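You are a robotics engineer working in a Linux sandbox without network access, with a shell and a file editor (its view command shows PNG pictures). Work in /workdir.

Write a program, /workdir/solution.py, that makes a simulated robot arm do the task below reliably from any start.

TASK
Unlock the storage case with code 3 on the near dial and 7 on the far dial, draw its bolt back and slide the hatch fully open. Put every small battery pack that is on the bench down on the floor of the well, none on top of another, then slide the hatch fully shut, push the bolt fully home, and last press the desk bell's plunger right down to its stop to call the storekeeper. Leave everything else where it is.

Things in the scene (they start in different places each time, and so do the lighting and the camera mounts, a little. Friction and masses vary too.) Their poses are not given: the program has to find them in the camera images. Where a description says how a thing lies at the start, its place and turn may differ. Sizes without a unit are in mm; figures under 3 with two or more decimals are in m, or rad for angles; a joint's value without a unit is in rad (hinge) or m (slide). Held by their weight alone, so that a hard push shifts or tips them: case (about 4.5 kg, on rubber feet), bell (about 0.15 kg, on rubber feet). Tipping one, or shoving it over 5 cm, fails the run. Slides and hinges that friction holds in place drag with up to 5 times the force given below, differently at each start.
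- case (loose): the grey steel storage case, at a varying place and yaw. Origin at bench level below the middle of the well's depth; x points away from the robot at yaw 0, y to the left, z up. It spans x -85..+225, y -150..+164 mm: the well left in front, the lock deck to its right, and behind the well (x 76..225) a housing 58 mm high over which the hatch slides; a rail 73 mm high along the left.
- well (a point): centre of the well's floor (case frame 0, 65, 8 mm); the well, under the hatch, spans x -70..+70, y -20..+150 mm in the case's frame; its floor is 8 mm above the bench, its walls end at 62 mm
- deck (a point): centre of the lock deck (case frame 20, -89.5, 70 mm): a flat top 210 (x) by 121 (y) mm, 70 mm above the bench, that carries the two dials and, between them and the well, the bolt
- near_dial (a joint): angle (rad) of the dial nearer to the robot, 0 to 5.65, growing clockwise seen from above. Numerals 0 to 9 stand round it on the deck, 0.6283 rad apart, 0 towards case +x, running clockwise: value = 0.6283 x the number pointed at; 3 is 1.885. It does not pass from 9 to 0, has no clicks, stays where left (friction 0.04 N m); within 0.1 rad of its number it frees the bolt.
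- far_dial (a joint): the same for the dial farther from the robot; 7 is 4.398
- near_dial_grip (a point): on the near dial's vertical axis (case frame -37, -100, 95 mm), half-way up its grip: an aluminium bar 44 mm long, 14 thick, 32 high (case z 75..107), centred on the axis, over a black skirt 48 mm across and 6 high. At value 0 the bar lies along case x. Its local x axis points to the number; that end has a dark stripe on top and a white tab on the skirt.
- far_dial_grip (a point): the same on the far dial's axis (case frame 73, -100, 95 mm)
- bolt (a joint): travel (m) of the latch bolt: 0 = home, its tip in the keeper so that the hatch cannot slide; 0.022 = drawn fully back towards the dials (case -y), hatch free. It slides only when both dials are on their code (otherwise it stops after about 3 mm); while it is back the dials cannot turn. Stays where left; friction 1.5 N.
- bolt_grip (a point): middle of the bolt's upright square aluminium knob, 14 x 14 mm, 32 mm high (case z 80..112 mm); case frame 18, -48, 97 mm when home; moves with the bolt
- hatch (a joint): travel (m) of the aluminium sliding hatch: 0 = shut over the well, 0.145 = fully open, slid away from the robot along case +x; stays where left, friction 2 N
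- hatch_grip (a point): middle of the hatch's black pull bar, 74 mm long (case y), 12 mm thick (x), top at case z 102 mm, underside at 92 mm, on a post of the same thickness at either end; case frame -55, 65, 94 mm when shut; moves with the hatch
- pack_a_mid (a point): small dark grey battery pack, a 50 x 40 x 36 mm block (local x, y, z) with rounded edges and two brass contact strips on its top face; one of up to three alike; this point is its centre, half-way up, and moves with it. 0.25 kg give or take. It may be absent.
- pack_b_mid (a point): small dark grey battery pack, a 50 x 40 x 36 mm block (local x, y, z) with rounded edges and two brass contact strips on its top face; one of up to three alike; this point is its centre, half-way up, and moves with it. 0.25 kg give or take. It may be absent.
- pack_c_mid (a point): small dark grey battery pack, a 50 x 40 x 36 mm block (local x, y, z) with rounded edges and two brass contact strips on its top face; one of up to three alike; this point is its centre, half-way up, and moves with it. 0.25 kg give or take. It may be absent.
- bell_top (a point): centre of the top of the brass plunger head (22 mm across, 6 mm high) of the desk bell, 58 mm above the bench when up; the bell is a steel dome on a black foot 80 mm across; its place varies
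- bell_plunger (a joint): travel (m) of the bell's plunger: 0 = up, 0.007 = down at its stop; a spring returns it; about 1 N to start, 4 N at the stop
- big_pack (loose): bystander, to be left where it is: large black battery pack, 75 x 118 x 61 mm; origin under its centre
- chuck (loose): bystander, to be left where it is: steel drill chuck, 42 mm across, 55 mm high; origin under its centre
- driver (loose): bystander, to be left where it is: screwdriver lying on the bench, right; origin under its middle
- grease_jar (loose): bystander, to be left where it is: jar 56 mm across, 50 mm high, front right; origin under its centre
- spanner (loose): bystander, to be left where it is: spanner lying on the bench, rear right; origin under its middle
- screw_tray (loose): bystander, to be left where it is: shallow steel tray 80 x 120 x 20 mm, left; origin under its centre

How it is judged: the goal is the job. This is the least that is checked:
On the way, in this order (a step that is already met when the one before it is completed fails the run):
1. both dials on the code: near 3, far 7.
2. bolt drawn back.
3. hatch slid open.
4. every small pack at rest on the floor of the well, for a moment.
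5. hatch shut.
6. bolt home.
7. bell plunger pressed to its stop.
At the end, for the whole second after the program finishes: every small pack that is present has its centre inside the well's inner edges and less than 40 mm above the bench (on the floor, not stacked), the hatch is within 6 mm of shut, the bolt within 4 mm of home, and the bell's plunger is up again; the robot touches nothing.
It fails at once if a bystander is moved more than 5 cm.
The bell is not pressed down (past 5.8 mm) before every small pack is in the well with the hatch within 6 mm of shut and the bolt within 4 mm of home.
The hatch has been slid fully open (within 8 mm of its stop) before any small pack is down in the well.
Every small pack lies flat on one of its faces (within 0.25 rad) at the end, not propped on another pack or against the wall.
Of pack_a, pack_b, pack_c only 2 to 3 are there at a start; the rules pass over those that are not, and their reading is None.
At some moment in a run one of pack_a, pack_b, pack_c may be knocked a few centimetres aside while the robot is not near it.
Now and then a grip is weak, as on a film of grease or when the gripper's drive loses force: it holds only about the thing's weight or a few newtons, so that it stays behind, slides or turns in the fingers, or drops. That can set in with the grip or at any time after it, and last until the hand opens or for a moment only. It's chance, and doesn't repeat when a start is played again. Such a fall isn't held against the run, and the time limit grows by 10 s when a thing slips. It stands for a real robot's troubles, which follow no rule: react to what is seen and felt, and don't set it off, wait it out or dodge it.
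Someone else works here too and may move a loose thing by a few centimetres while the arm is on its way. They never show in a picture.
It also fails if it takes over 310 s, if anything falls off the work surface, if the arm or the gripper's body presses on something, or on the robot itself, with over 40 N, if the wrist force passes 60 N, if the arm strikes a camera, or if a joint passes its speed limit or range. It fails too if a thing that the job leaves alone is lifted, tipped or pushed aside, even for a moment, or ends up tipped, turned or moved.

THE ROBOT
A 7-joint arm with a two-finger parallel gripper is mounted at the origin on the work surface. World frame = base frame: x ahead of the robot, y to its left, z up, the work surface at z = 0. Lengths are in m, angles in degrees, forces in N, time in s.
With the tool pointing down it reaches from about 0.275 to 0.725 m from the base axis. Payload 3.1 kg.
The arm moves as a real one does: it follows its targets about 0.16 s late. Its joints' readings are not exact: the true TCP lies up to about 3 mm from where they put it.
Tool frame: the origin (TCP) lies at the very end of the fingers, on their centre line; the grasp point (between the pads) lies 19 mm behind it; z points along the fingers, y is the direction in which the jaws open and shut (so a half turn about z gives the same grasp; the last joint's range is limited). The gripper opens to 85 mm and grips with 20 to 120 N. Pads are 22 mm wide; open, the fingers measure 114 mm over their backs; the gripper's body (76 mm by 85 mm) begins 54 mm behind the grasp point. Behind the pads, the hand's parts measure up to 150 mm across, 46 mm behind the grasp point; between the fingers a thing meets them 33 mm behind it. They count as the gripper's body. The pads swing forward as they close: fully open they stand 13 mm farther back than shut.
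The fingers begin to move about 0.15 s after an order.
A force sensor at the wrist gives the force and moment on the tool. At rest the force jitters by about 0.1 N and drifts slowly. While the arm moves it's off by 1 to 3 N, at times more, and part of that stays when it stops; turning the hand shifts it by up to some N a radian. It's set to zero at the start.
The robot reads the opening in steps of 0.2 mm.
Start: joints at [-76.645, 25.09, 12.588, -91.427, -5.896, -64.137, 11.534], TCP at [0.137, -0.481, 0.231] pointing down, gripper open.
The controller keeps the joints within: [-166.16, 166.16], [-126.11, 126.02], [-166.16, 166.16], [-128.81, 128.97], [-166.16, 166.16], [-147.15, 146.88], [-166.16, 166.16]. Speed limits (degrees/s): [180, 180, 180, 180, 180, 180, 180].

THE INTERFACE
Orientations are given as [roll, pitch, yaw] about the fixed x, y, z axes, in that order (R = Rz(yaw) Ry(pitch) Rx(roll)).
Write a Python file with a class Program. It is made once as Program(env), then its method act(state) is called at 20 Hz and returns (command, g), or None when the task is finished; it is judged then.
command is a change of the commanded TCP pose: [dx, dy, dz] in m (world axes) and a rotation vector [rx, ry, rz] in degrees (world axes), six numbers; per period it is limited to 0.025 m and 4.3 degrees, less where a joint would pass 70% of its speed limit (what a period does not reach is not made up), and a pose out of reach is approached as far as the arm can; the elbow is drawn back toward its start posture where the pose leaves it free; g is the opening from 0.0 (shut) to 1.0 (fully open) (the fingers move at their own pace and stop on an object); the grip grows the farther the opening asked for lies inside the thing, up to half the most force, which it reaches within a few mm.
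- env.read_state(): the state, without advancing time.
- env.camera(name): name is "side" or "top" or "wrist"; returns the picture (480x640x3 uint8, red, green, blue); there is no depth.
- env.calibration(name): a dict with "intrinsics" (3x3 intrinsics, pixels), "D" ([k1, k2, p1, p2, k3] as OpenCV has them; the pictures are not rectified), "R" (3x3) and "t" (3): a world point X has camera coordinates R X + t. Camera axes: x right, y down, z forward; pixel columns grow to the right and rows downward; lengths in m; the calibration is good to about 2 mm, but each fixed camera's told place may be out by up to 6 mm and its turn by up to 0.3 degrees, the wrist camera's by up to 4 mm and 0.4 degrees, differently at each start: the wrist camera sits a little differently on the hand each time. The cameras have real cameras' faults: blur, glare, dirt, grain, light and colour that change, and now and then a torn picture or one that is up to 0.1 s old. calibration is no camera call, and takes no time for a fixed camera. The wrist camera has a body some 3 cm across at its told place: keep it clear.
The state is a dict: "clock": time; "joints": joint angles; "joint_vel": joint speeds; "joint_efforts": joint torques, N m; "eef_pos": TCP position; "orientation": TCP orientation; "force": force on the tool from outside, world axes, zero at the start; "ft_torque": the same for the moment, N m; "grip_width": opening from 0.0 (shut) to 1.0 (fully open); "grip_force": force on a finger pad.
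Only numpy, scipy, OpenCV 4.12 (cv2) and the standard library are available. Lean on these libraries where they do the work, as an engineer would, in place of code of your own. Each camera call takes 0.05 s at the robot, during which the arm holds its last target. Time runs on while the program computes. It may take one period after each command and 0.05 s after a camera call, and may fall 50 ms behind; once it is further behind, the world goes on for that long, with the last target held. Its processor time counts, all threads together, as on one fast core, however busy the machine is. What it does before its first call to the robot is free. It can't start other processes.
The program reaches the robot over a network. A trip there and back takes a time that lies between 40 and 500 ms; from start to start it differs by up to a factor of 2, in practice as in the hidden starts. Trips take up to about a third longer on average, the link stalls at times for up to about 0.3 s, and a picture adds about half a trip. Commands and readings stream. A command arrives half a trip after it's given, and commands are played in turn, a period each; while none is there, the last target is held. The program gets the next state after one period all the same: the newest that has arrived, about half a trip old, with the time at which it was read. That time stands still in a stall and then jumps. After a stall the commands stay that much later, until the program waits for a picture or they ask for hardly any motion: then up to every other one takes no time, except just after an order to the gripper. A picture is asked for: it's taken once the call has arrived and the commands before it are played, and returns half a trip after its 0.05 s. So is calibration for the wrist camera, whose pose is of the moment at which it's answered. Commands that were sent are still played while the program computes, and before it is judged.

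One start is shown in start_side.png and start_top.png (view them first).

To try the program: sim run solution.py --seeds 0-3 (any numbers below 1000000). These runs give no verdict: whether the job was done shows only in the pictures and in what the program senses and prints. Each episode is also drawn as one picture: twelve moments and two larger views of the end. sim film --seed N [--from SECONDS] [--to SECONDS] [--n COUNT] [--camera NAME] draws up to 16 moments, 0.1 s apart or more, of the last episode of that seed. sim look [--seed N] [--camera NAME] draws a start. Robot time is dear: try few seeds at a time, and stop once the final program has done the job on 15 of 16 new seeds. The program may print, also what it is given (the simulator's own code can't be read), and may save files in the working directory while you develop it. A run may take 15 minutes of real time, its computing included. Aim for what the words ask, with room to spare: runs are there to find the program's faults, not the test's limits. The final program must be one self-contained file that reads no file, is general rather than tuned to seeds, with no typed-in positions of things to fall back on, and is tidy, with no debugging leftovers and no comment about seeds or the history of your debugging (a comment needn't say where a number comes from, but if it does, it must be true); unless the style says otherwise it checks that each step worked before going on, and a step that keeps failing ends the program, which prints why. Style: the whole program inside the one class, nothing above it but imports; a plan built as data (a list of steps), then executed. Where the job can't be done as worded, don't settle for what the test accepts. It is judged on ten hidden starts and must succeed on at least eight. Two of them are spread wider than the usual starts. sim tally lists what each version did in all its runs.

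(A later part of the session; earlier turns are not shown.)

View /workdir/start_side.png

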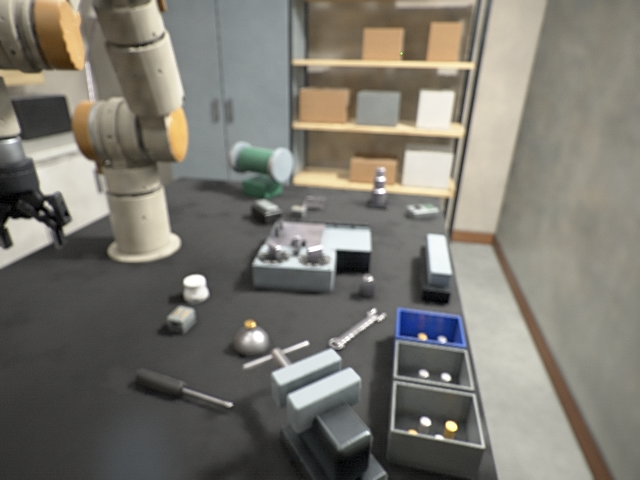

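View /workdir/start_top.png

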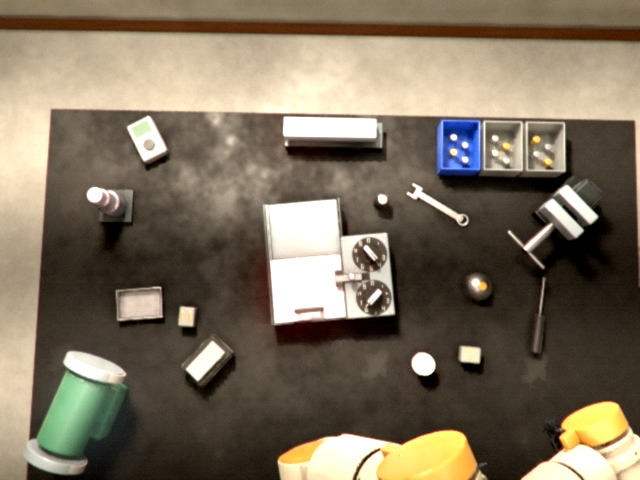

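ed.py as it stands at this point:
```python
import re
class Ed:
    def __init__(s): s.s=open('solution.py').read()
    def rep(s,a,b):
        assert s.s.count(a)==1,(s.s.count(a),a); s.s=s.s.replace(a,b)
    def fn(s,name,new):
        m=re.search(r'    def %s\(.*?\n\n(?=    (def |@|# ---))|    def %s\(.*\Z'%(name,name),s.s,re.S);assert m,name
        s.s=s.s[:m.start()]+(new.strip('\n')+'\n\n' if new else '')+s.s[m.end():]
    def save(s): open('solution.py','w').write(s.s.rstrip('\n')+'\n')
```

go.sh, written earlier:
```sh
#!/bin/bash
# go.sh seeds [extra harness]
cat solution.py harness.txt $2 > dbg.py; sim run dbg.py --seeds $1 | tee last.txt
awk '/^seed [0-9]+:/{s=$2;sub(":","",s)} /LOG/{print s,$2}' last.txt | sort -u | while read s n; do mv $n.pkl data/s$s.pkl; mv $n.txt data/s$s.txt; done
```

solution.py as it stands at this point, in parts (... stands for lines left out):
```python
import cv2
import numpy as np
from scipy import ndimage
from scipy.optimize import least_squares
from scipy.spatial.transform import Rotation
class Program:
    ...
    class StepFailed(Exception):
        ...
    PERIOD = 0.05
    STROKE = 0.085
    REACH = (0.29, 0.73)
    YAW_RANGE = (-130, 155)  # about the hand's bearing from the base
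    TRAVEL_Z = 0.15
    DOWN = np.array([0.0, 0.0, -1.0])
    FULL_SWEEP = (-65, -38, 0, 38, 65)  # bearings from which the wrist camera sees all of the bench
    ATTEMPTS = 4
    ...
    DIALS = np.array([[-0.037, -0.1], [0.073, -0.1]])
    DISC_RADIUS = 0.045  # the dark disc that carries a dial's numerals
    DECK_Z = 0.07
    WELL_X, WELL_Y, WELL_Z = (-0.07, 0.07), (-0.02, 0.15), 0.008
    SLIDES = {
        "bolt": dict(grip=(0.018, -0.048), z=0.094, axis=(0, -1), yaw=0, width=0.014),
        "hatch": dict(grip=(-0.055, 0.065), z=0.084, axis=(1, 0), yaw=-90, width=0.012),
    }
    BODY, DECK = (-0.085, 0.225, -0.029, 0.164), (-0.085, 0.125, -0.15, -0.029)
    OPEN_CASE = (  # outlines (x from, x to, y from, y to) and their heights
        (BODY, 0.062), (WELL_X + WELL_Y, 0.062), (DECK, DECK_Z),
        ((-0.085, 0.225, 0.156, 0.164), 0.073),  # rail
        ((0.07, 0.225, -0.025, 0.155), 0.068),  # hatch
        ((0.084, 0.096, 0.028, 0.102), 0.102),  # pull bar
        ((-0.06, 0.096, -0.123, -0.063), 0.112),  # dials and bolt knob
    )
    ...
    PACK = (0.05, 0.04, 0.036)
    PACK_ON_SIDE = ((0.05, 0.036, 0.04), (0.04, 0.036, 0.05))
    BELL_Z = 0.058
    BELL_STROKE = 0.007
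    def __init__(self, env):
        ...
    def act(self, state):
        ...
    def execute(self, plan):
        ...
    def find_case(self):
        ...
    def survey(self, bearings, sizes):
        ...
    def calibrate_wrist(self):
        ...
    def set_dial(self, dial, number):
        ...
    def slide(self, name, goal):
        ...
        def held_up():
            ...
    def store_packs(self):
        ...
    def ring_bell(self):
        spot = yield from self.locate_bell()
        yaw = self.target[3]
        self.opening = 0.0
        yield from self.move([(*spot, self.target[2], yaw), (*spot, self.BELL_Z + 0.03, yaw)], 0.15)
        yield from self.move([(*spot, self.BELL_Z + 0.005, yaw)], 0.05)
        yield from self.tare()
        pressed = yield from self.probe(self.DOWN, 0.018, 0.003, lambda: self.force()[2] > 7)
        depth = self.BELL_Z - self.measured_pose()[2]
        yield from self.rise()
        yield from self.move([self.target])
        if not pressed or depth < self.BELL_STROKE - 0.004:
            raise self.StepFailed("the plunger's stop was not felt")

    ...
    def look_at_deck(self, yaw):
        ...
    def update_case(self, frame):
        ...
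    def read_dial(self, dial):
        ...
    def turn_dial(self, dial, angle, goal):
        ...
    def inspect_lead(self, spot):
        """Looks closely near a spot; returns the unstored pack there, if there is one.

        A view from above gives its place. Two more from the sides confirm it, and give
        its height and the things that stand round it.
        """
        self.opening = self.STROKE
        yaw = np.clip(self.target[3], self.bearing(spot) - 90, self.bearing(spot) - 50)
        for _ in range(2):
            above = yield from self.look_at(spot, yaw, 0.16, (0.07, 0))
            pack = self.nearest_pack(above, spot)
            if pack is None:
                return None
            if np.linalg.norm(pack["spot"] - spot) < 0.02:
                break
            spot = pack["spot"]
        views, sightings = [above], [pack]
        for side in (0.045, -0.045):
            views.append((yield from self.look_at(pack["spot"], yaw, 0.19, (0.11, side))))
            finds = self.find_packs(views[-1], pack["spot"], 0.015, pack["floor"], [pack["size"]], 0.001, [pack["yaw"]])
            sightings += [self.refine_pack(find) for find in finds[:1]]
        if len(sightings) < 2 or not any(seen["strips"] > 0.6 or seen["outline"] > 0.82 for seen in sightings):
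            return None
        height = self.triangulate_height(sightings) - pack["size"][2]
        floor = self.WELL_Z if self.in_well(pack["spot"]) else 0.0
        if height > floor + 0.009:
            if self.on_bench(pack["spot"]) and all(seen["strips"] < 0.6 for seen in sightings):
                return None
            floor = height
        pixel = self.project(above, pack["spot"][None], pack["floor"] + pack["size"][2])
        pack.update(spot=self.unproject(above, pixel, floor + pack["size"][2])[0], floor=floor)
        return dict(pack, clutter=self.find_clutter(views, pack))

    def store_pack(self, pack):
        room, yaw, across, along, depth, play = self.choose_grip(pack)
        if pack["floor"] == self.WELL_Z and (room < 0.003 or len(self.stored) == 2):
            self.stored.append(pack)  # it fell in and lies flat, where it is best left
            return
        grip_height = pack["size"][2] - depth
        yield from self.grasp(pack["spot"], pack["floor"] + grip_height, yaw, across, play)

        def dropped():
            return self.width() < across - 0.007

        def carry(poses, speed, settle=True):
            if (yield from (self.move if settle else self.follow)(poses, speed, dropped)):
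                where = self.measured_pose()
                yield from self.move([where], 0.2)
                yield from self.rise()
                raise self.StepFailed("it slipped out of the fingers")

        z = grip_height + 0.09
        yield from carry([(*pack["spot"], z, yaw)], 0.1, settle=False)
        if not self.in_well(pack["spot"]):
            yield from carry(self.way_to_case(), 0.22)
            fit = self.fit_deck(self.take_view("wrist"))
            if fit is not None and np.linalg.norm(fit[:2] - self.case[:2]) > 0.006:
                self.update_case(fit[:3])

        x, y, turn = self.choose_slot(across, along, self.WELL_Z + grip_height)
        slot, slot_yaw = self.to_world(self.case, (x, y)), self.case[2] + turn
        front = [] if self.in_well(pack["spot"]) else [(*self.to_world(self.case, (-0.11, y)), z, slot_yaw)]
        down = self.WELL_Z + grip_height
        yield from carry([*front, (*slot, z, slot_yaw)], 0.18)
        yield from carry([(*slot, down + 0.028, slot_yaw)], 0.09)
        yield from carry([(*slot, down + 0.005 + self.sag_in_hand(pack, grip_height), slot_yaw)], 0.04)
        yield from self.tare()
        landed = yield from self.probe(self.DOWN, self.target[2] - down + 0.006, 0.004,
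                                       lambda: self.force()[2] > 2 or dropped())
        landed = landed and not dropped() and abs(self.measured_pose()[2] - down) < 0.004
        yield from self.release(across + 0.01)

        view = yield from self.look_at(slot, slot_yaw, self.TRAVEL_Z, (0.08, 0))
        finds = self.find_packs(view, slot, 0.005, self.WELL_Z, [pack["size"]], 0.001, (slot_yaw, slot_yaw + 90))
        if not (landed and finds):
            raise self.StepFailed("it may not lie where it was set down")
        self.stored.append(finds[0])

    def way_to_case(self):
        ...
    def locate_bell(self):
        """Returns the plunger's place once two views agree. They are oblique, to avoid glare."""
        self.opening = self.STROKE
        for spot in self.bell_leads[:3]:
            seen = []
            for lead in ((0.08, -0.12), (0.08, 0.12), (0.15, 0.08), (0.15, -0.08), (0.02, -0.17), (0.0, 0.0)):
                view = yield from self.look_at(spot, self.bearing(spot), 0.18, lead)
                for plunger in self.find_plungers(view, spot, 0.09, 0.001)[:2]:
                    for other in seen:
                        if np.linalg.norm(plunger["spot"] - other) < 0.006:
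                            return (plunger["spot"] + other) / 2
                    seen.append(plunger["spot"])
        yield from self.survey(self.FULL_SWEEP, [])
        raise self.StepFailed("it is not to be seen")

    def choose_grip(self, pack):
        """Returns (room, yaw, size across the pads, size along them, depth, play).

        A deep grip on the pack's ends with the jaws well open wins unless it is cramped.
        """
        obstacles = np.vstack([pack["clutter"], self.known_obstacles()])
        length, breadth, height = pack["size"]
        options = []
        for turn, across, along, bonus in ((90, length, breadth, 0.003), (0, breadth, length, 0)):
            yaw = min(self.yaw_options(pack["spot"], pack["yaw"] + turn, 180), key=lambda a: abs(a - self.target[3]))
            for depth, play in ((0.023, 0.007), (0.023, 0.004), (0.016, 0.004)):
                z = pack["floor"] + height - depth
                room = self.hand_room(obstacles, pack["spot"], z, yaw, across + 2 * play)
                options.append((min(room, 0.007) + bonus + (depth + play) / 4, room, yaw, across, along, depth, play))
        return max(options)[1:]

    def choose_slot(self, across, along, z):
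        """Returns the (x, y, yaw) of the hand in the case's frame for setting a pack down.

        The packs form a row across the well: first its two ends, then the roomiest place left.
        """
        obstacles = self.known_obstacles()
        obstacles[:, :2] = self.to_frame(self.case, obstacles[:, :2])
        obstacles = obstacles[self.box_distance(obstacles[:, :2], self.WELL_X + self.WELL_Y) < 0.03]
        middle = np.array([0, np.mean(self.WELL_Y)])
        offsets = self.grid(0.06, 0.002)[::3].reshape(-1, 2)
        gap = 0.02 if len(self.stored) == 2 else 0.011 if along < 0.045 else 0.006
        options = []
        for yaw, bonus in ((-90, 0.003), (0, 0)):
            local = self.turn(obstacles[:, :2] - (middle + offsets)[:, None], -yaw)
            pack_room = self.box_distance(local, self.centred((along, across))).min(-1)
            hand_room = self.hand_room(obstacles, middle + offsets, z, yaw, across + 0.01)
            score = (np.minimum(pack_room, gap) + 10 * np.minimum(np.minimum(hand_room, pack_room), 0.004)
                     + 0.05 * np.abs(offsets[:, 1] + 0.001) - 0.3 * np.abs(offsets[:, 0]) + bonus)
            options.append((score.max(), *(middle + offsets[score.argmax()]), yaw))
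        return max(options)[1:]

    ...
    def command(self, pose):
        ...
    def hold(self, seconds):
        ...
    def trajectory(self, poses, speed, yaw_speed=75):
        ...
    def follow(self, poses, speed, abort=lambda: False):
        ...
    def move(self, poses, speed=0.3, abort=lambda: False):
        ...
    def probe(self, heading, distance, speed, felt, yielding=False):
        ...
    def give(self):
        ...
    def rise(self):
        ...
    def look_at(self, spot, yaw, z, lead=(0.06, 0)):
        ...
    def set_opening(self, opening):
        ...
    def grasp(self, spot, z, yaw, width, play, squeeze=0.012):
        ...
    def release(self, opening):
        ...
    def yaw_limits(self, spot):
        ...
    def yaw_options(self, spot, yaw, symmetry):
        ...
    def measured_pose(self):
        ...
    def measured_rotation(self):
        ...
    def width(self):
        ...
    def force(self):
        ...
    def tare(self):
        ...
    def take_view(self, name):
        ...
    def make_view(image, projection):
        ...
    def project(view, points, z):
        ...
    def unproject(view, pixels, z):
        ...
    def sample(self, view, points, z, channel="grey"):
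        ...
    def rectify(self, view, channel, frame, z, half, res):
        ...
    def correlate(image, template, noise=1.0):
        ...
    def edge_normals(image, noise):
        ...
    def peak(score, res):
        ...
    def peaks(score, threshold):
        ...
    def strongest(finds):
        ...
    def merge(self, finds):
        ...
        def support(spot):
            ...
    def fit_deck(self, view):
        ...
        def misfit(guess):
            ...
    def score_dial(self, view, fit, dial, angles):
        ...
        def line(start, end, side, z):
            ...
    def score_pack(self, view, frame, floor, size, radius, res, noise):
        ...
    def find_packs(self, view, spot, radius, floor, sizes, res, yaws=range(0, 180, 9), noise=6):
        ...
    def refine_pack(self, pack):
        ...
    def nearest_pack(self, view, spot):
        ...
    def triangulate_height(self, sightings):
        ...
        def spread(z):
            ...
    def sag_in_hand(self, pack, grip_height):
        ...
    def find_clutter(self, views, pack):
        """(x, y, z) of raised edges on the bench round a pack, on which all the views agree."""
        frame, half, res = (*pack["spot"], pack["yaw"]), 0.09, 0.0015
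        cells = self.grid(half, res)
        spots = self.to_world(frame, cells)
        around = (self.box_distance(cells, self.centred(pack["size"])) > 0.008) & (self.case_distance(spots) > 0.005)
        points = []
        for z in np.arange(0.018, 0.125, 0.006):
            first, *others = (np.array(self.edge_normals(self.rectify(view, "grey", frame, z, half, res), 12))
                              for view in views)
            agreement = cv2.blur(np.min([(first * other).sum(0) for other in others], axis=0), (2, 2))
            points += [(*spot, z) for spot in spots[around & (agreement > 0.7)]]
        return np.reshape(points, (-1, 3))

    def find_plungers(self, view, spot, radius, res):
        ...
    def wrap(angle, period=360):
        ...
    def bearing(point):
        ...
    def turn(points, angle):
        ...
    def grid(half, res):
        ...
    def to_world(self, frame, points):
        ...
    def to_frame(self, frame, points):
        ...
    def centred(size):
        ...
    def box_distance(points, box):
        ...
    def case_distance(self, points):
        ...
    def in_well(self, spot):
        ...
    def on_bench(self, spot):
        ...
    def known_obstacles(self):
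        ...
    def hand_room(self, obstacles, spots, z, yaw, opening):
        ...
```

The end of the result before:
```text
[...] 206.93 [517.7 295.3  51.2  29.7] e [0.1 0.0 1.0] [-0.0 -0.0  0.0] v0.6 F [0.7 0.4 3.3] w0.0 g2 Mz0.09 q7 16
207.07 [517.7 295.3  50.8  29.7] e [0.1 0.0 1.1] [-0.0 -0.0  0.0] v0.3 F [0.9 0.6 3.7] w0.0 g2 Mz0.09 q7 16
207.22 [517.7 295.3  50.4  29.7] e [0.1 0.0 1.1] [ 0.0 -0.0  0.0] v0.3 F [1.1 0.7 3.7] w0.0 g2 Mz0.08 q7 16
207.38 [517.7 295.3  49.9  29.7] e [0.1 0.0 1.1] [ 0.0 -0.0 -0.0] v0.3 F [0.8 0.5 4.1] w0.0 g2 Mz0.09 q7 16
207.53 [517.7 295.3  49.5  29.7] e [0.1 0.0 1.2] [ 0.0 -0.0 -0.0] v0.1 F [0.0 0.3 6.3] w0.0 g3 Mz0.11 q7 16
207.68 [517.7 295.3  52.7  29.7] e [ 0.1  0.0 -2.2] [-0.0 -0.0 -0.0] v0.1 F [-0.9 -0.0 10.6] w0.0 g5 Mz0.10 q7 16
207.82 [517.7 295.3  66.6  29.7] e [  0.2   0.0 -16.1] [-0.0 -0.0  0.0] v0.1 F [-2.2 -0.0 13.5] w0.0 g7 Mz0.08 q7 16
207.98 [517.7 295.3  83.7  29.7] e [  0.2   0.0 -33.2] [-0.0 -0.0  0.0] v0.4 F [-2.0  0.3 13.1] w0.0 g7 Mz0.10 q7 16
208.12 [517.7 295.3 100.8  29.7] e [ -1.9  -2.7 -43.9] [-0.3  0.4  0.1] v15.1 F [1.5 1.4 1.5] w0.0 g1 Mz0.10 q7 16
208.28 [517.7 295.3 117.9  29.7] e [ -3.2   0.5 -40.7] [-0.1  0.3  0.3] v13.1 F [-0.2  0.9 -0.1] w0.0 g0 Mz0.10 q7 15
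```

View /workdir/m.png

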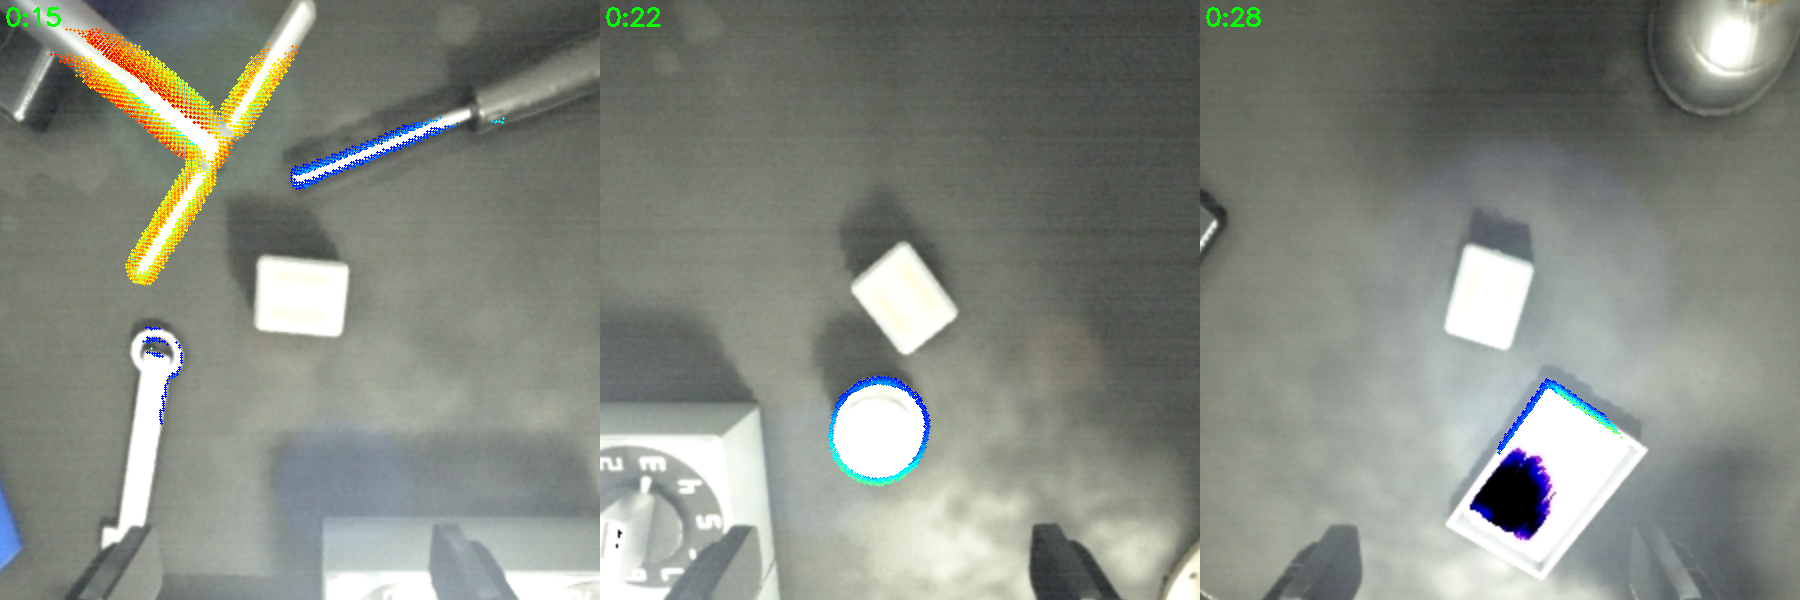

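```bash
cd /workdir; python3 - <<'E'
from ed import Ed
e=Ed()
e.rep('''        yaw = np.clip(self.target[3], self.bearing(spot) - 90, self.bearing(spot) - 50)
''','''        yaw = 1.3 * self.bearing(spot)  # keeps the hand away from the tall things at the bench's ends
''')
e.rep('''        floor = self.WELL_Z if self.in_well(pack["spot"]) else 0.0
        if height > floor + 0.009:''','''        floor, tolerance = (self.WELL_Z, 0.008) if self.in_well(pack["spot"]) else (0.0, 0.017)
        if height > floor + tolerance:''')
e.rep('''        z = grip_height + 0.09
''','''        z = grip_height + 0.017 + pack["clutter"][:, 2].max(initial=0.073)
''')
e.rep('''((0.08, -0.12), (0.08, 0.12), (0.15, 0.08), (0.15, -0.08), (0.02, -0.17), (0.0, 0.0)):
                view = yield from self.look_at(spot, self.bearing(spot), 0.18, lead)''','''((0.08, -0.16), (0.17, -0.1), (0.17, 0.1), (0.08, 0.16), (0.0, 0.1), (0.0, -0.1)):
                view = yield from self.look_at(spot, self.bearing(spot), 0.24, (lead[0], -np.sign(spot[1]) * lead[1]))''')
e.rep("for lead in ((0.08, -0.16), (0.17, -0.1), (0.17, 0.1), (0.08, 0.16), (0.0, 0.1), (0.0, -0.1)):","for ahead, side in ((0.08, 0.16), (0.08, -0.16), (0.17, -0.1), (0.17, 0.1), (0.0, 0.1), (0.0, -0.1)):")
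e.rep("(lead[0], -np.sign(spot[1]) * lead[1])","(ahead, np.sign(spot[1]) * side)")
e.rep('''(*spot, self.BELL_Z + 0.03, yaw)], 0.15)''','''(*spot, self.BELL_Z + 0.03, yaw)], 0.2)''')
e.rep('''        options = []
        for turn, across''','''        # Near the bench's ends the camera is turned inwards; elsewhere as it will be over the well.
        facing = self.bearing(self.case[:2] - pack["spot"]) if abs(pack["spot"][1]) > 0.4 else self.case[2] - 60
        options = []
        for turn, across''')
e.rep("key=lambda a: abs(a - self.target[3]))","key=lambda a: abs(a - facing))")
e.rep('''            first, *others = (np.array(self.edge_normals(self.rectify(view, "grey", frame, z, half, res), 12))
                              for view in views)
''','''            images = [self.rectify(view, "grey", frame, z, half, res) for view in views]
            first, *others = (np.array(self.edge_normals(image, 10)) for image in images)
            crest = cv2.Canny(images[0].astype(np.uint8), 30, 60) > 0
''')
e.rep("spots[around & (agreement","spots[around & crest & (agreement")
e.save()
E
cat > sm.sh <<'E'
for s in $@; do echo "== $s"; grep -E "FAIL|merge|calibrate|read_dial|set_dial|slide|nearest|triang|choose|sag|inspect_lead.*None|store_packs|plungers|bell" data/s$s.txt | cut -c1-170; done
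E
time ./go.sh 9,11,18,37; bash sm.sh 9 11 18 37
```

```text
seed 9: ran (205.55 s, 3.82 s of it while the program computed)
  peaks (forces smoothed over 0.04 s; joint_speed as a share of its limit): {'wrist_N': 32.23, 'joint_speed': 0.47}; upsets: ['pack_b knocked at 33.8 s', 'pack_a was moved 22 mm at 81.3 s']
  printed:
    Done: every step passed its check.
    LOG data/r_390811
seed 11: ran (210.4 s, 2.48 s of it while the program computed)
  peaks (forces smoothed over 0.04 s; joint_speed as a share of its limit): {'wrist_N': 32.95, 'joint_speed': 0.48}; upsets: ['pack_c knocked at 20.1 s']
  printed:
    Done: every step passed its check.
    LOG data/r_376254
seed 18: ran (211.2 s, 2.52 s of it while the program computed)
  peaks (forces smoothed over 0.04 s; joint_speed as a share of its limit): {'wrist_N': 33.74, 'joint_speed': 0.48}; upsets: ['pack_b knocked at 6.7 s', 'pack_a was moved 35 mm at 78.9 s']
  printed:
    Done: every step passed its check.
    LOG data/r_608062
seed 37: ran (203.42 s, 3.94 s of it while the program computed)
  peaks (forces smoothed over 0.04 s; joint_speed as a share of its limit): {'wrist_N': 31.54, 'joint_speed': 0.5}
  printed:
    Done: every step passed its check.
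    LOG data/r_669983
seed 9 drawn, picture: /workdir/pics/film_10_9.png
seed 11 drawn, picture: /workdir/pics/film_10_11.png
seed 18 drawn, picture: /workdir/pics/film_10_18.png
seed 37 drawn, picture: /workdir/pics/film_10_37.png
4 run
== 9
   5.1 v2     find_plungers -> []
   7.5 v3     find_plungers -> []
  10.4 v4     find_plungers -> [{spo=[0.5074 0.4022] sco=0.8078}]
  12.8 v5     find_plungers -> [{spo=[0.5097 0.4023] sco=0.8807}]
  12.8 v5     merge -> [[ 0.5972 -0.3823] [0.4559 0.2612]]
  12.8 v5     merge -> [[0.5097 0.4023]]
  21.5 v8  calibrate_wrist[] -> None F7.6 w84.9 [[ 0.0803  0.0052 -0.1415] [1.3506 2.3677]]
  21.5 v8  read_dial[0] -> 267 F0.0 w84.9 
  38.0 v10 read_dial[0] -> 107.5 F1.3 w36.1 
  38.0 v10 set_dial[0 3] -> None F32.7 w36.1 
  38.0 v10 read_dial[1] -> 189.5 F0.0 w36.1 
  49.2 v11 read_dial[1] -> 251.5 F1.4 w36.1 
  49.2 v11 set_dial[1 7] -> None F28.5 w36.1 
  61.6 v12 slide[bolt 0.022] -> None F17.2 w34.0 {bol=0.02194 hat=0}
  79.4 v13 slide[hatch 0.145] -> None F20.5 w32.1 {bol=0.02194 hat=0.1458}
  82.2 v14    nearest_pack -> {spo=[ 0.5817 -0.3918] yaw=92 siz=[0.05 0.04 0.036] flo=0.004 sco=2.088 out=0.9532 str=0.9672}
  86.2 v16    triangulate_height -> 0.032
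  86.2 v16    choose_grip -> [0.001 -88 0.04 0.05 0.023 0.007]
  98.2 v17    choose_slot -> [0 0.119 -90]
 102.7 v18    sag_in_hand -> 0.00126
 112.7 v20    nearest_pack -> {spo=[0.3915 0.3137] yaw=69 siz=[0.05 0.04 0.036] flo=0.004 sco=1.982 out=0.9257 str=0.928}
 114.9 v21    nearest_pack -> {spo=[0.3907 0.3145] yaw=69 siz=[0.05 0.04 0.036] flo=0.004 sco=2.086 out=0.9683 str=0.9587}
 118.4 v23    triangulate_height -> 0.038
 118.4 v23    choose_grip -> [0.07689 -21 0.05 0.04 0.023 0.007]
 129.0 v24    choose_slot -> [0 0.011 -90]
 132.3 v25    sag_in_hand -> 1.77e-18
 143.2 v28    find_plungers -> [{spo=[0.5062 0.4034] sco=0.857}]
 145.8 v29    find_plungers -> [{spo=[0.5075 0.4025] sco=0.8606}]
 148.8 v30    find_plungers -> []
 152.0 v31    find_plungers -> []
 154.8 v32    find_plungers -> []
 154.8 v32    merge -> []
 154.8 v32    merge -> [[0.5075 0.4025]]
 154.8 v32 store_packs[] -> None F21.0 w84.9 
 173.3 v33 slide[hatch 0] -> None F31.7 w32.1 {bol=0.02194 hat=0.0006033}
 186.6 v34 slide[bolt 0] -> None F13.2 w34.0 {bol=-0.0004537 hat=0.0006033}
 188.8 v35    find_plungers -> []
 191.2 v36    find_plungers -> [{spo=[0.5075 0.4025] sco=0.8664}]
 193.7 v37    find_plungers -> [{spo=[0.5065 0.4025] sco=0.877}]
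 193.7 v37 locate_bell[] -> [0.507  0.4025] F2.8 w84.9 
 204.1 v37 ring_bell[] -> None F14.7 w0.0 
== 11
   4.7 v2     find_plungers -> [{spo=[ 0.5377 -0.4383] sco=0.8638}]
   6.8 v3     find_plungers -> [{spo=[ 0.5414 -0.4402] sco=0.888}]
   9.5 v4     find_plungers -> []
  11.7 v5     find_plungers -> []
  11.7 v5     merge -> [[0.3557 0.3144] [0.5822 0.3023] [ 0.3522 -0.2302]]
  11.7 v5     merge -> [[ 0.5414 -0.4402]]
  20.4 v8  calibrate_wrist[] -> None F4.2 w84.9 [[ 0.0836  0.0049 -0.1437] [ 1.7411 -0.8898]]
  20.4 v8  read_dial[0] -> 221.5 F0.0 w84.9 
  32.7 v9  read_dial[0] -> 107 F0.9 w36.1 
  32.7 v9  set_dial[0 3] -> None F34.0 w36.1 
  32.7 v9  read_dial[1] -> 116 F0.0 w36.1 
  45.6 v10 read_dial[1] -> 251 F1.7 w36.1 
  45.6 v10 set_dial[1 7] -> None F20.3 w36.1 
  59.9 v11 slide[bolt 0.022] -> None F16.6 w34.0 {bol=0.02226 hat=0}
  77.5 v12 slide[hatch 0.145] -> None F21.8 w32.1 {bol=0.02226 hat=0.1453}
  80.9 v13    nearest_pack -> {spo=[0.4155 0.3336] yaw=115 siz=[0.05 0.04 0.036] flo=0.004 sco=1.948 out=0.8544 str=0.9468}
  82.6 v14    nearest_pack -> {spo=[0.4166 0.3336] yaw=116 siz=[0.05 0.04 0.036] flo=0.004 sco=1.905 out=0.963 str=0.8711}
  86.2 v16    triangulate_height -> 0.033
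  86.2 v16    choose_grip -> [0.09789 26 0.05 0.04 0.023 0.007]
  96.0 v17    choose_slot -> [0 0.119 -90]
 100.4 v18    sag_in_hand -> 0
 110.9 v20    nearest_pack -> {spo=[0.5837 0.3064] yaw=87 siz=[0.05 0.04 0.036] flo=0.004 sco=2.068 out=0.9631 str=0.9527}
 114.8 v22    triangulate_height -> 0.029
 114.8 v22    choose_grip -> [0.031 -3 0.05 0.04 0.023 0.007]
 124.9 v23    choose_slot -> [0 0.011 -90]
 128.7 v24    sag_in_hand -> 0.00126
 138.1 v26    nearest_pack -> {spo=[ 0.3565 -0.2302] yaw=142 siz=[0.05 0.04 0.036] flo=0.004 sco=2.084 out=0.9805 str=0.9515}
 141.4 v28    triangulate_height -> 0.037
 141.4 v28    choose_grip -> [-0.007 -128 0.05 0.04 0.023 0.004]
 152.3 v29    choose_slot -> [0 0.065 -90]
 156.2 v30    sag_in_hand -> 1.107e-17
 163.3 v31 store_packs[] -> None F28.1 w59.9 
 179.3 v32 slide[hatch 0] -> None F29.7 w32.1 {bol=0.02226 hat=0.0002426}
 193.5 v33 slide[bolt 0] -> None F15.5 w34.0 {bol=-0.0003388 hat=0.0002426}
 196.3 v34    find_plungers -> [{spo=[ 0.5464 -0.4402] sco=0.8192}]
 198.7 v35    find_plungers -> [{spo=[ 0.5424 -0.4392] sco=0.8691}]
 198.7 v35 locate_bell[] -> [ 0.5444 -0.4397] F2.6 w84.9 
 208.9 v35 ring_bell[] -> None F12.1 w0.0 
== 18
   5.5 v2     find_plungers -> []
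   7.9 v3     find_plungers -> []
  10.7 v4     find_plungers -> [{spo=[0.6434 0.2762] sco=0.8808}]
  12.7 v5     find_plungers -> [{spo=[0.6397 0.2743] sco=0.5758}]
  12.7 v5     merge -> [[ 0.3346 -0.4149] [0.3801 0.2253] [ 0.624  -0.3107] [0.412  0.2759]]
  12.7 v5     merge -> [[0.6434 0.2762]]
  21.6 v8  calibrate_wrist[] -> None F6.1 w84.9 [[ 0.0824  0.0057 -0.1396] [-1.537  -1.7862]]
  21.6 v8  read_dial[0] -> 164.5 F0.0 w84.9 
  34.2 v9  read_dial[0] -> 107.5 F1.2 w36.1 
  34.2 v9  set_dial[0 3] -> None F36.1 w36.1 
  34.2 v9  read_dial[1] -> 190 F0.0 w36.1 
  45.8 v10 read_dial[1] -> 251.5 F1.1 w36.1 
  45.8 v10 set_dial[1 7] -> None F30.6 w36.1 
  59.3 v11 slide[bolt 0.022] -> None F17.8 w34.0 {bol=0.02223 hat=0}
  76.8 v12 slide[hatch 0.145] -> None F21.9 w32.1 {bol=0.02223 hat=0.1448}
  80.1 v13    nearest_pack -> {spo=[ 0.3669 -0.3982] yaw=38 siz=[0.05 0.04 0.036] flo=0.004 sco=2.015 out=0.8992 str=0.9581}
  81.4 v14    nearest_pack -> {spo=[ 0.3672 -0.3986] yaw=38 siz=[0.05 0.04 0.036] flo=0.004 sco=2.031 out=0.9091 str=0.9607}
  84.5 v16    triangulate_height -> 0.03
  84.5 v16    choose_grip -> [0.1741 -52 0.05 0.04 0.023 0.007]
  95.9 v17    choose_slot -> [0 0.119 -90]
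 100.0 v18    sag_in_hand -> 0.00378
 110.5 v20    nearest_pack -> {spo=[0.3829 0.2269] yaw=171 siz=[0.05 0.04 0.036] flo=0.004 sco=2.047 out=0.9267 str=0.9603}
 114.9 v22    triangulate_height -> 0.033
 114.9 v22    choose_grip -> [0.043 -9 0.04 0.05 0.023 0.007]
 124.6 v23    choose_slot -> [0 0.011 -90]
 128.4 v24    sag_in_hand -> 0.00126
 138.0 v26    nearest_pack -> {spo=[ 0.6263 -0.3099] yaw=112 siz=[0.05 0.04 0.036] flo=0.004 sco=2.022 out=0.9088 str=0.9568}
 141.6 v28    triangulate_height -> 0.036
 141.6 v28    choose_grip -> [0.0154 22 0.05 0.04 0.023 0.007]
 152.8 v29    choose_slot -> [0 0.067 -90]
 157.3 v30    sag_in_hand -> 0.00252
 165.0 v31 store_packs[] -> None F24.4 w59.9 
 181.5 v32 slide[hatch 0] -> None F29.1 w32.1 {bol=0.02223 hat=-0.0001803}
 195.4 v33 slide[bolt 0] -> None F13.9 w34.0 {bol=-0.0002357 hat=-0.0001803}
 197.2 v34    find_plungers -> [{spo=[0.6454 0.2772] sco=0.8714}]
 199.4 v35    find_plungers -> [{spo=[0.6454 0.2772] sco=0.8653}]
 199.4 v35 locate_bell[] -> [0.6454 0.2772] F2.8 w84.9 
 209.7 v35 ring_bell[] -> None F13.7 w0.0 
== 37
   4.9 v2     find_plungers -> [{spo=[ 0.3257 -0.1123] sco=0.579}]
   7.2 v3     find_plungers -> [{spo=[0.3894 0.1018] sco=0.7328} {spo=[0.4334 0.1018] sco=0.7256} {spo=[0.4074 0.0378] sco=0.5843}]
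   9.9 v4     find_plungers -> []
  12.1 v5     find_plungers -> [{spo=[0.3777 0.3983] sco=0.84}]
  12.1 v5     merge -> [[0.5208 0.3415] [ 0.5889 -0.2572]]
  12.1 v5     merge -> [[0.3777 0.3983] [ 0.3257 -0.1123]]
  20.9 v8  calibrate_wrist[] -> None F8.6 w84.9 [[ 0.0807  0.0069 -0.1448] [-1.9364 -2.8554]]
  20.9 v8  read_dial[0] -> 280 F0.0 w84.9 
  33.7 v9  read_dial[0] -> 108 F1.3 w36.1 
  33.7 v9  set_dial[0 3] -> None F31.7 w36.1 
  33.7 v9  read_dial[1] -> 170.5 F0.0 w36.1 
  45.2 v10 read_dial[1] -> 251.5 F1.4 w36.1 
  45.2 v10 set_dial[1 7] -> None F18.6 w36.1 
  58.0 v11 slide[bolt 0.022] -> None F15.2 w34.0 {bol=0.02258 hat=0}
  74.8 v12 slide[hatch 0.145] -> None F22.0 w32.1 {bol=0.02258 hat=0.145}
  78.1 v13    nearest_pack -> {spo=[0.5232 0.342 ] yaw=58 siz=[0.05 0.04 0.036] flo=0.004 sco=2.105 out=0.9782 str=0.9635}
  82.5 v15    triangulate_height -> 0.033
  82.5 v15    choose_grip -> [-0.005 58 0.04 0.05 0.023 0.004]
  93.0 v16    choose_slot -> [0 0.119 -90]
  97.5 v17    sag_in_hand -> 0.022
 112.1 v19    nearest_pack -> {spo=[ 0.5895 -0.2558] yaw=58 siz=[0.05 0.04 0.036] flo=0.004 sco=1.904 out=0.9801 str=0.8617}
 115.2 v21    triangulate_height -> 0.034
 115.2 v21    choose_grip -> [0.004 -122 0.04 0.05 0.023 0.004]
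 127.0 v22    choose_slot -> [0 0.011 -90]
 130.2 v23    sag_in_hand -> 0.022
 145.8 v26    find_plungers -> [{spo=[0.3782 0.3994] sco=0.8556}]
 148.3 v27    find_plungers -> [{spo=[0.3775 0.3965] sco=0.6409}]
 150.9 v28    find_plungers -> []
 153.9 v29    find_plungers -> []
 156.5 v30    find_plungers -> []
 156.5 v30    merge -> []
 156.5 v30    merge -> [[0.3782 0.3994]]
 156.5 v30 store_packs[] -> None F30.3 w84.9 
 174.5 v31 slide[hatch 0] -> None F22.3 w32.1 {bol=0.02258 hat=0.0001895}
 187.4 v32 slide[bolt 0] -> None F10.9 w34.0 {bol=0.0002041 hat=0.0001895}
 189.6 v33    find_plungers -> [{spo=[0.3772 0.3954] sco=0.6331}]
 191.9 v34    find_plungers -> [{spo=[0.3782 0.3984] sco=0.8726}]
 191.9 v34 locate_bell[] -> [0.3777 0.3969] F2.5 w84.9 
 201.9 v34 ring_bell[] -> None F16.7 w0.0 

real	3m44.489s
user	0m0.045s
sys	0m0.025s
```

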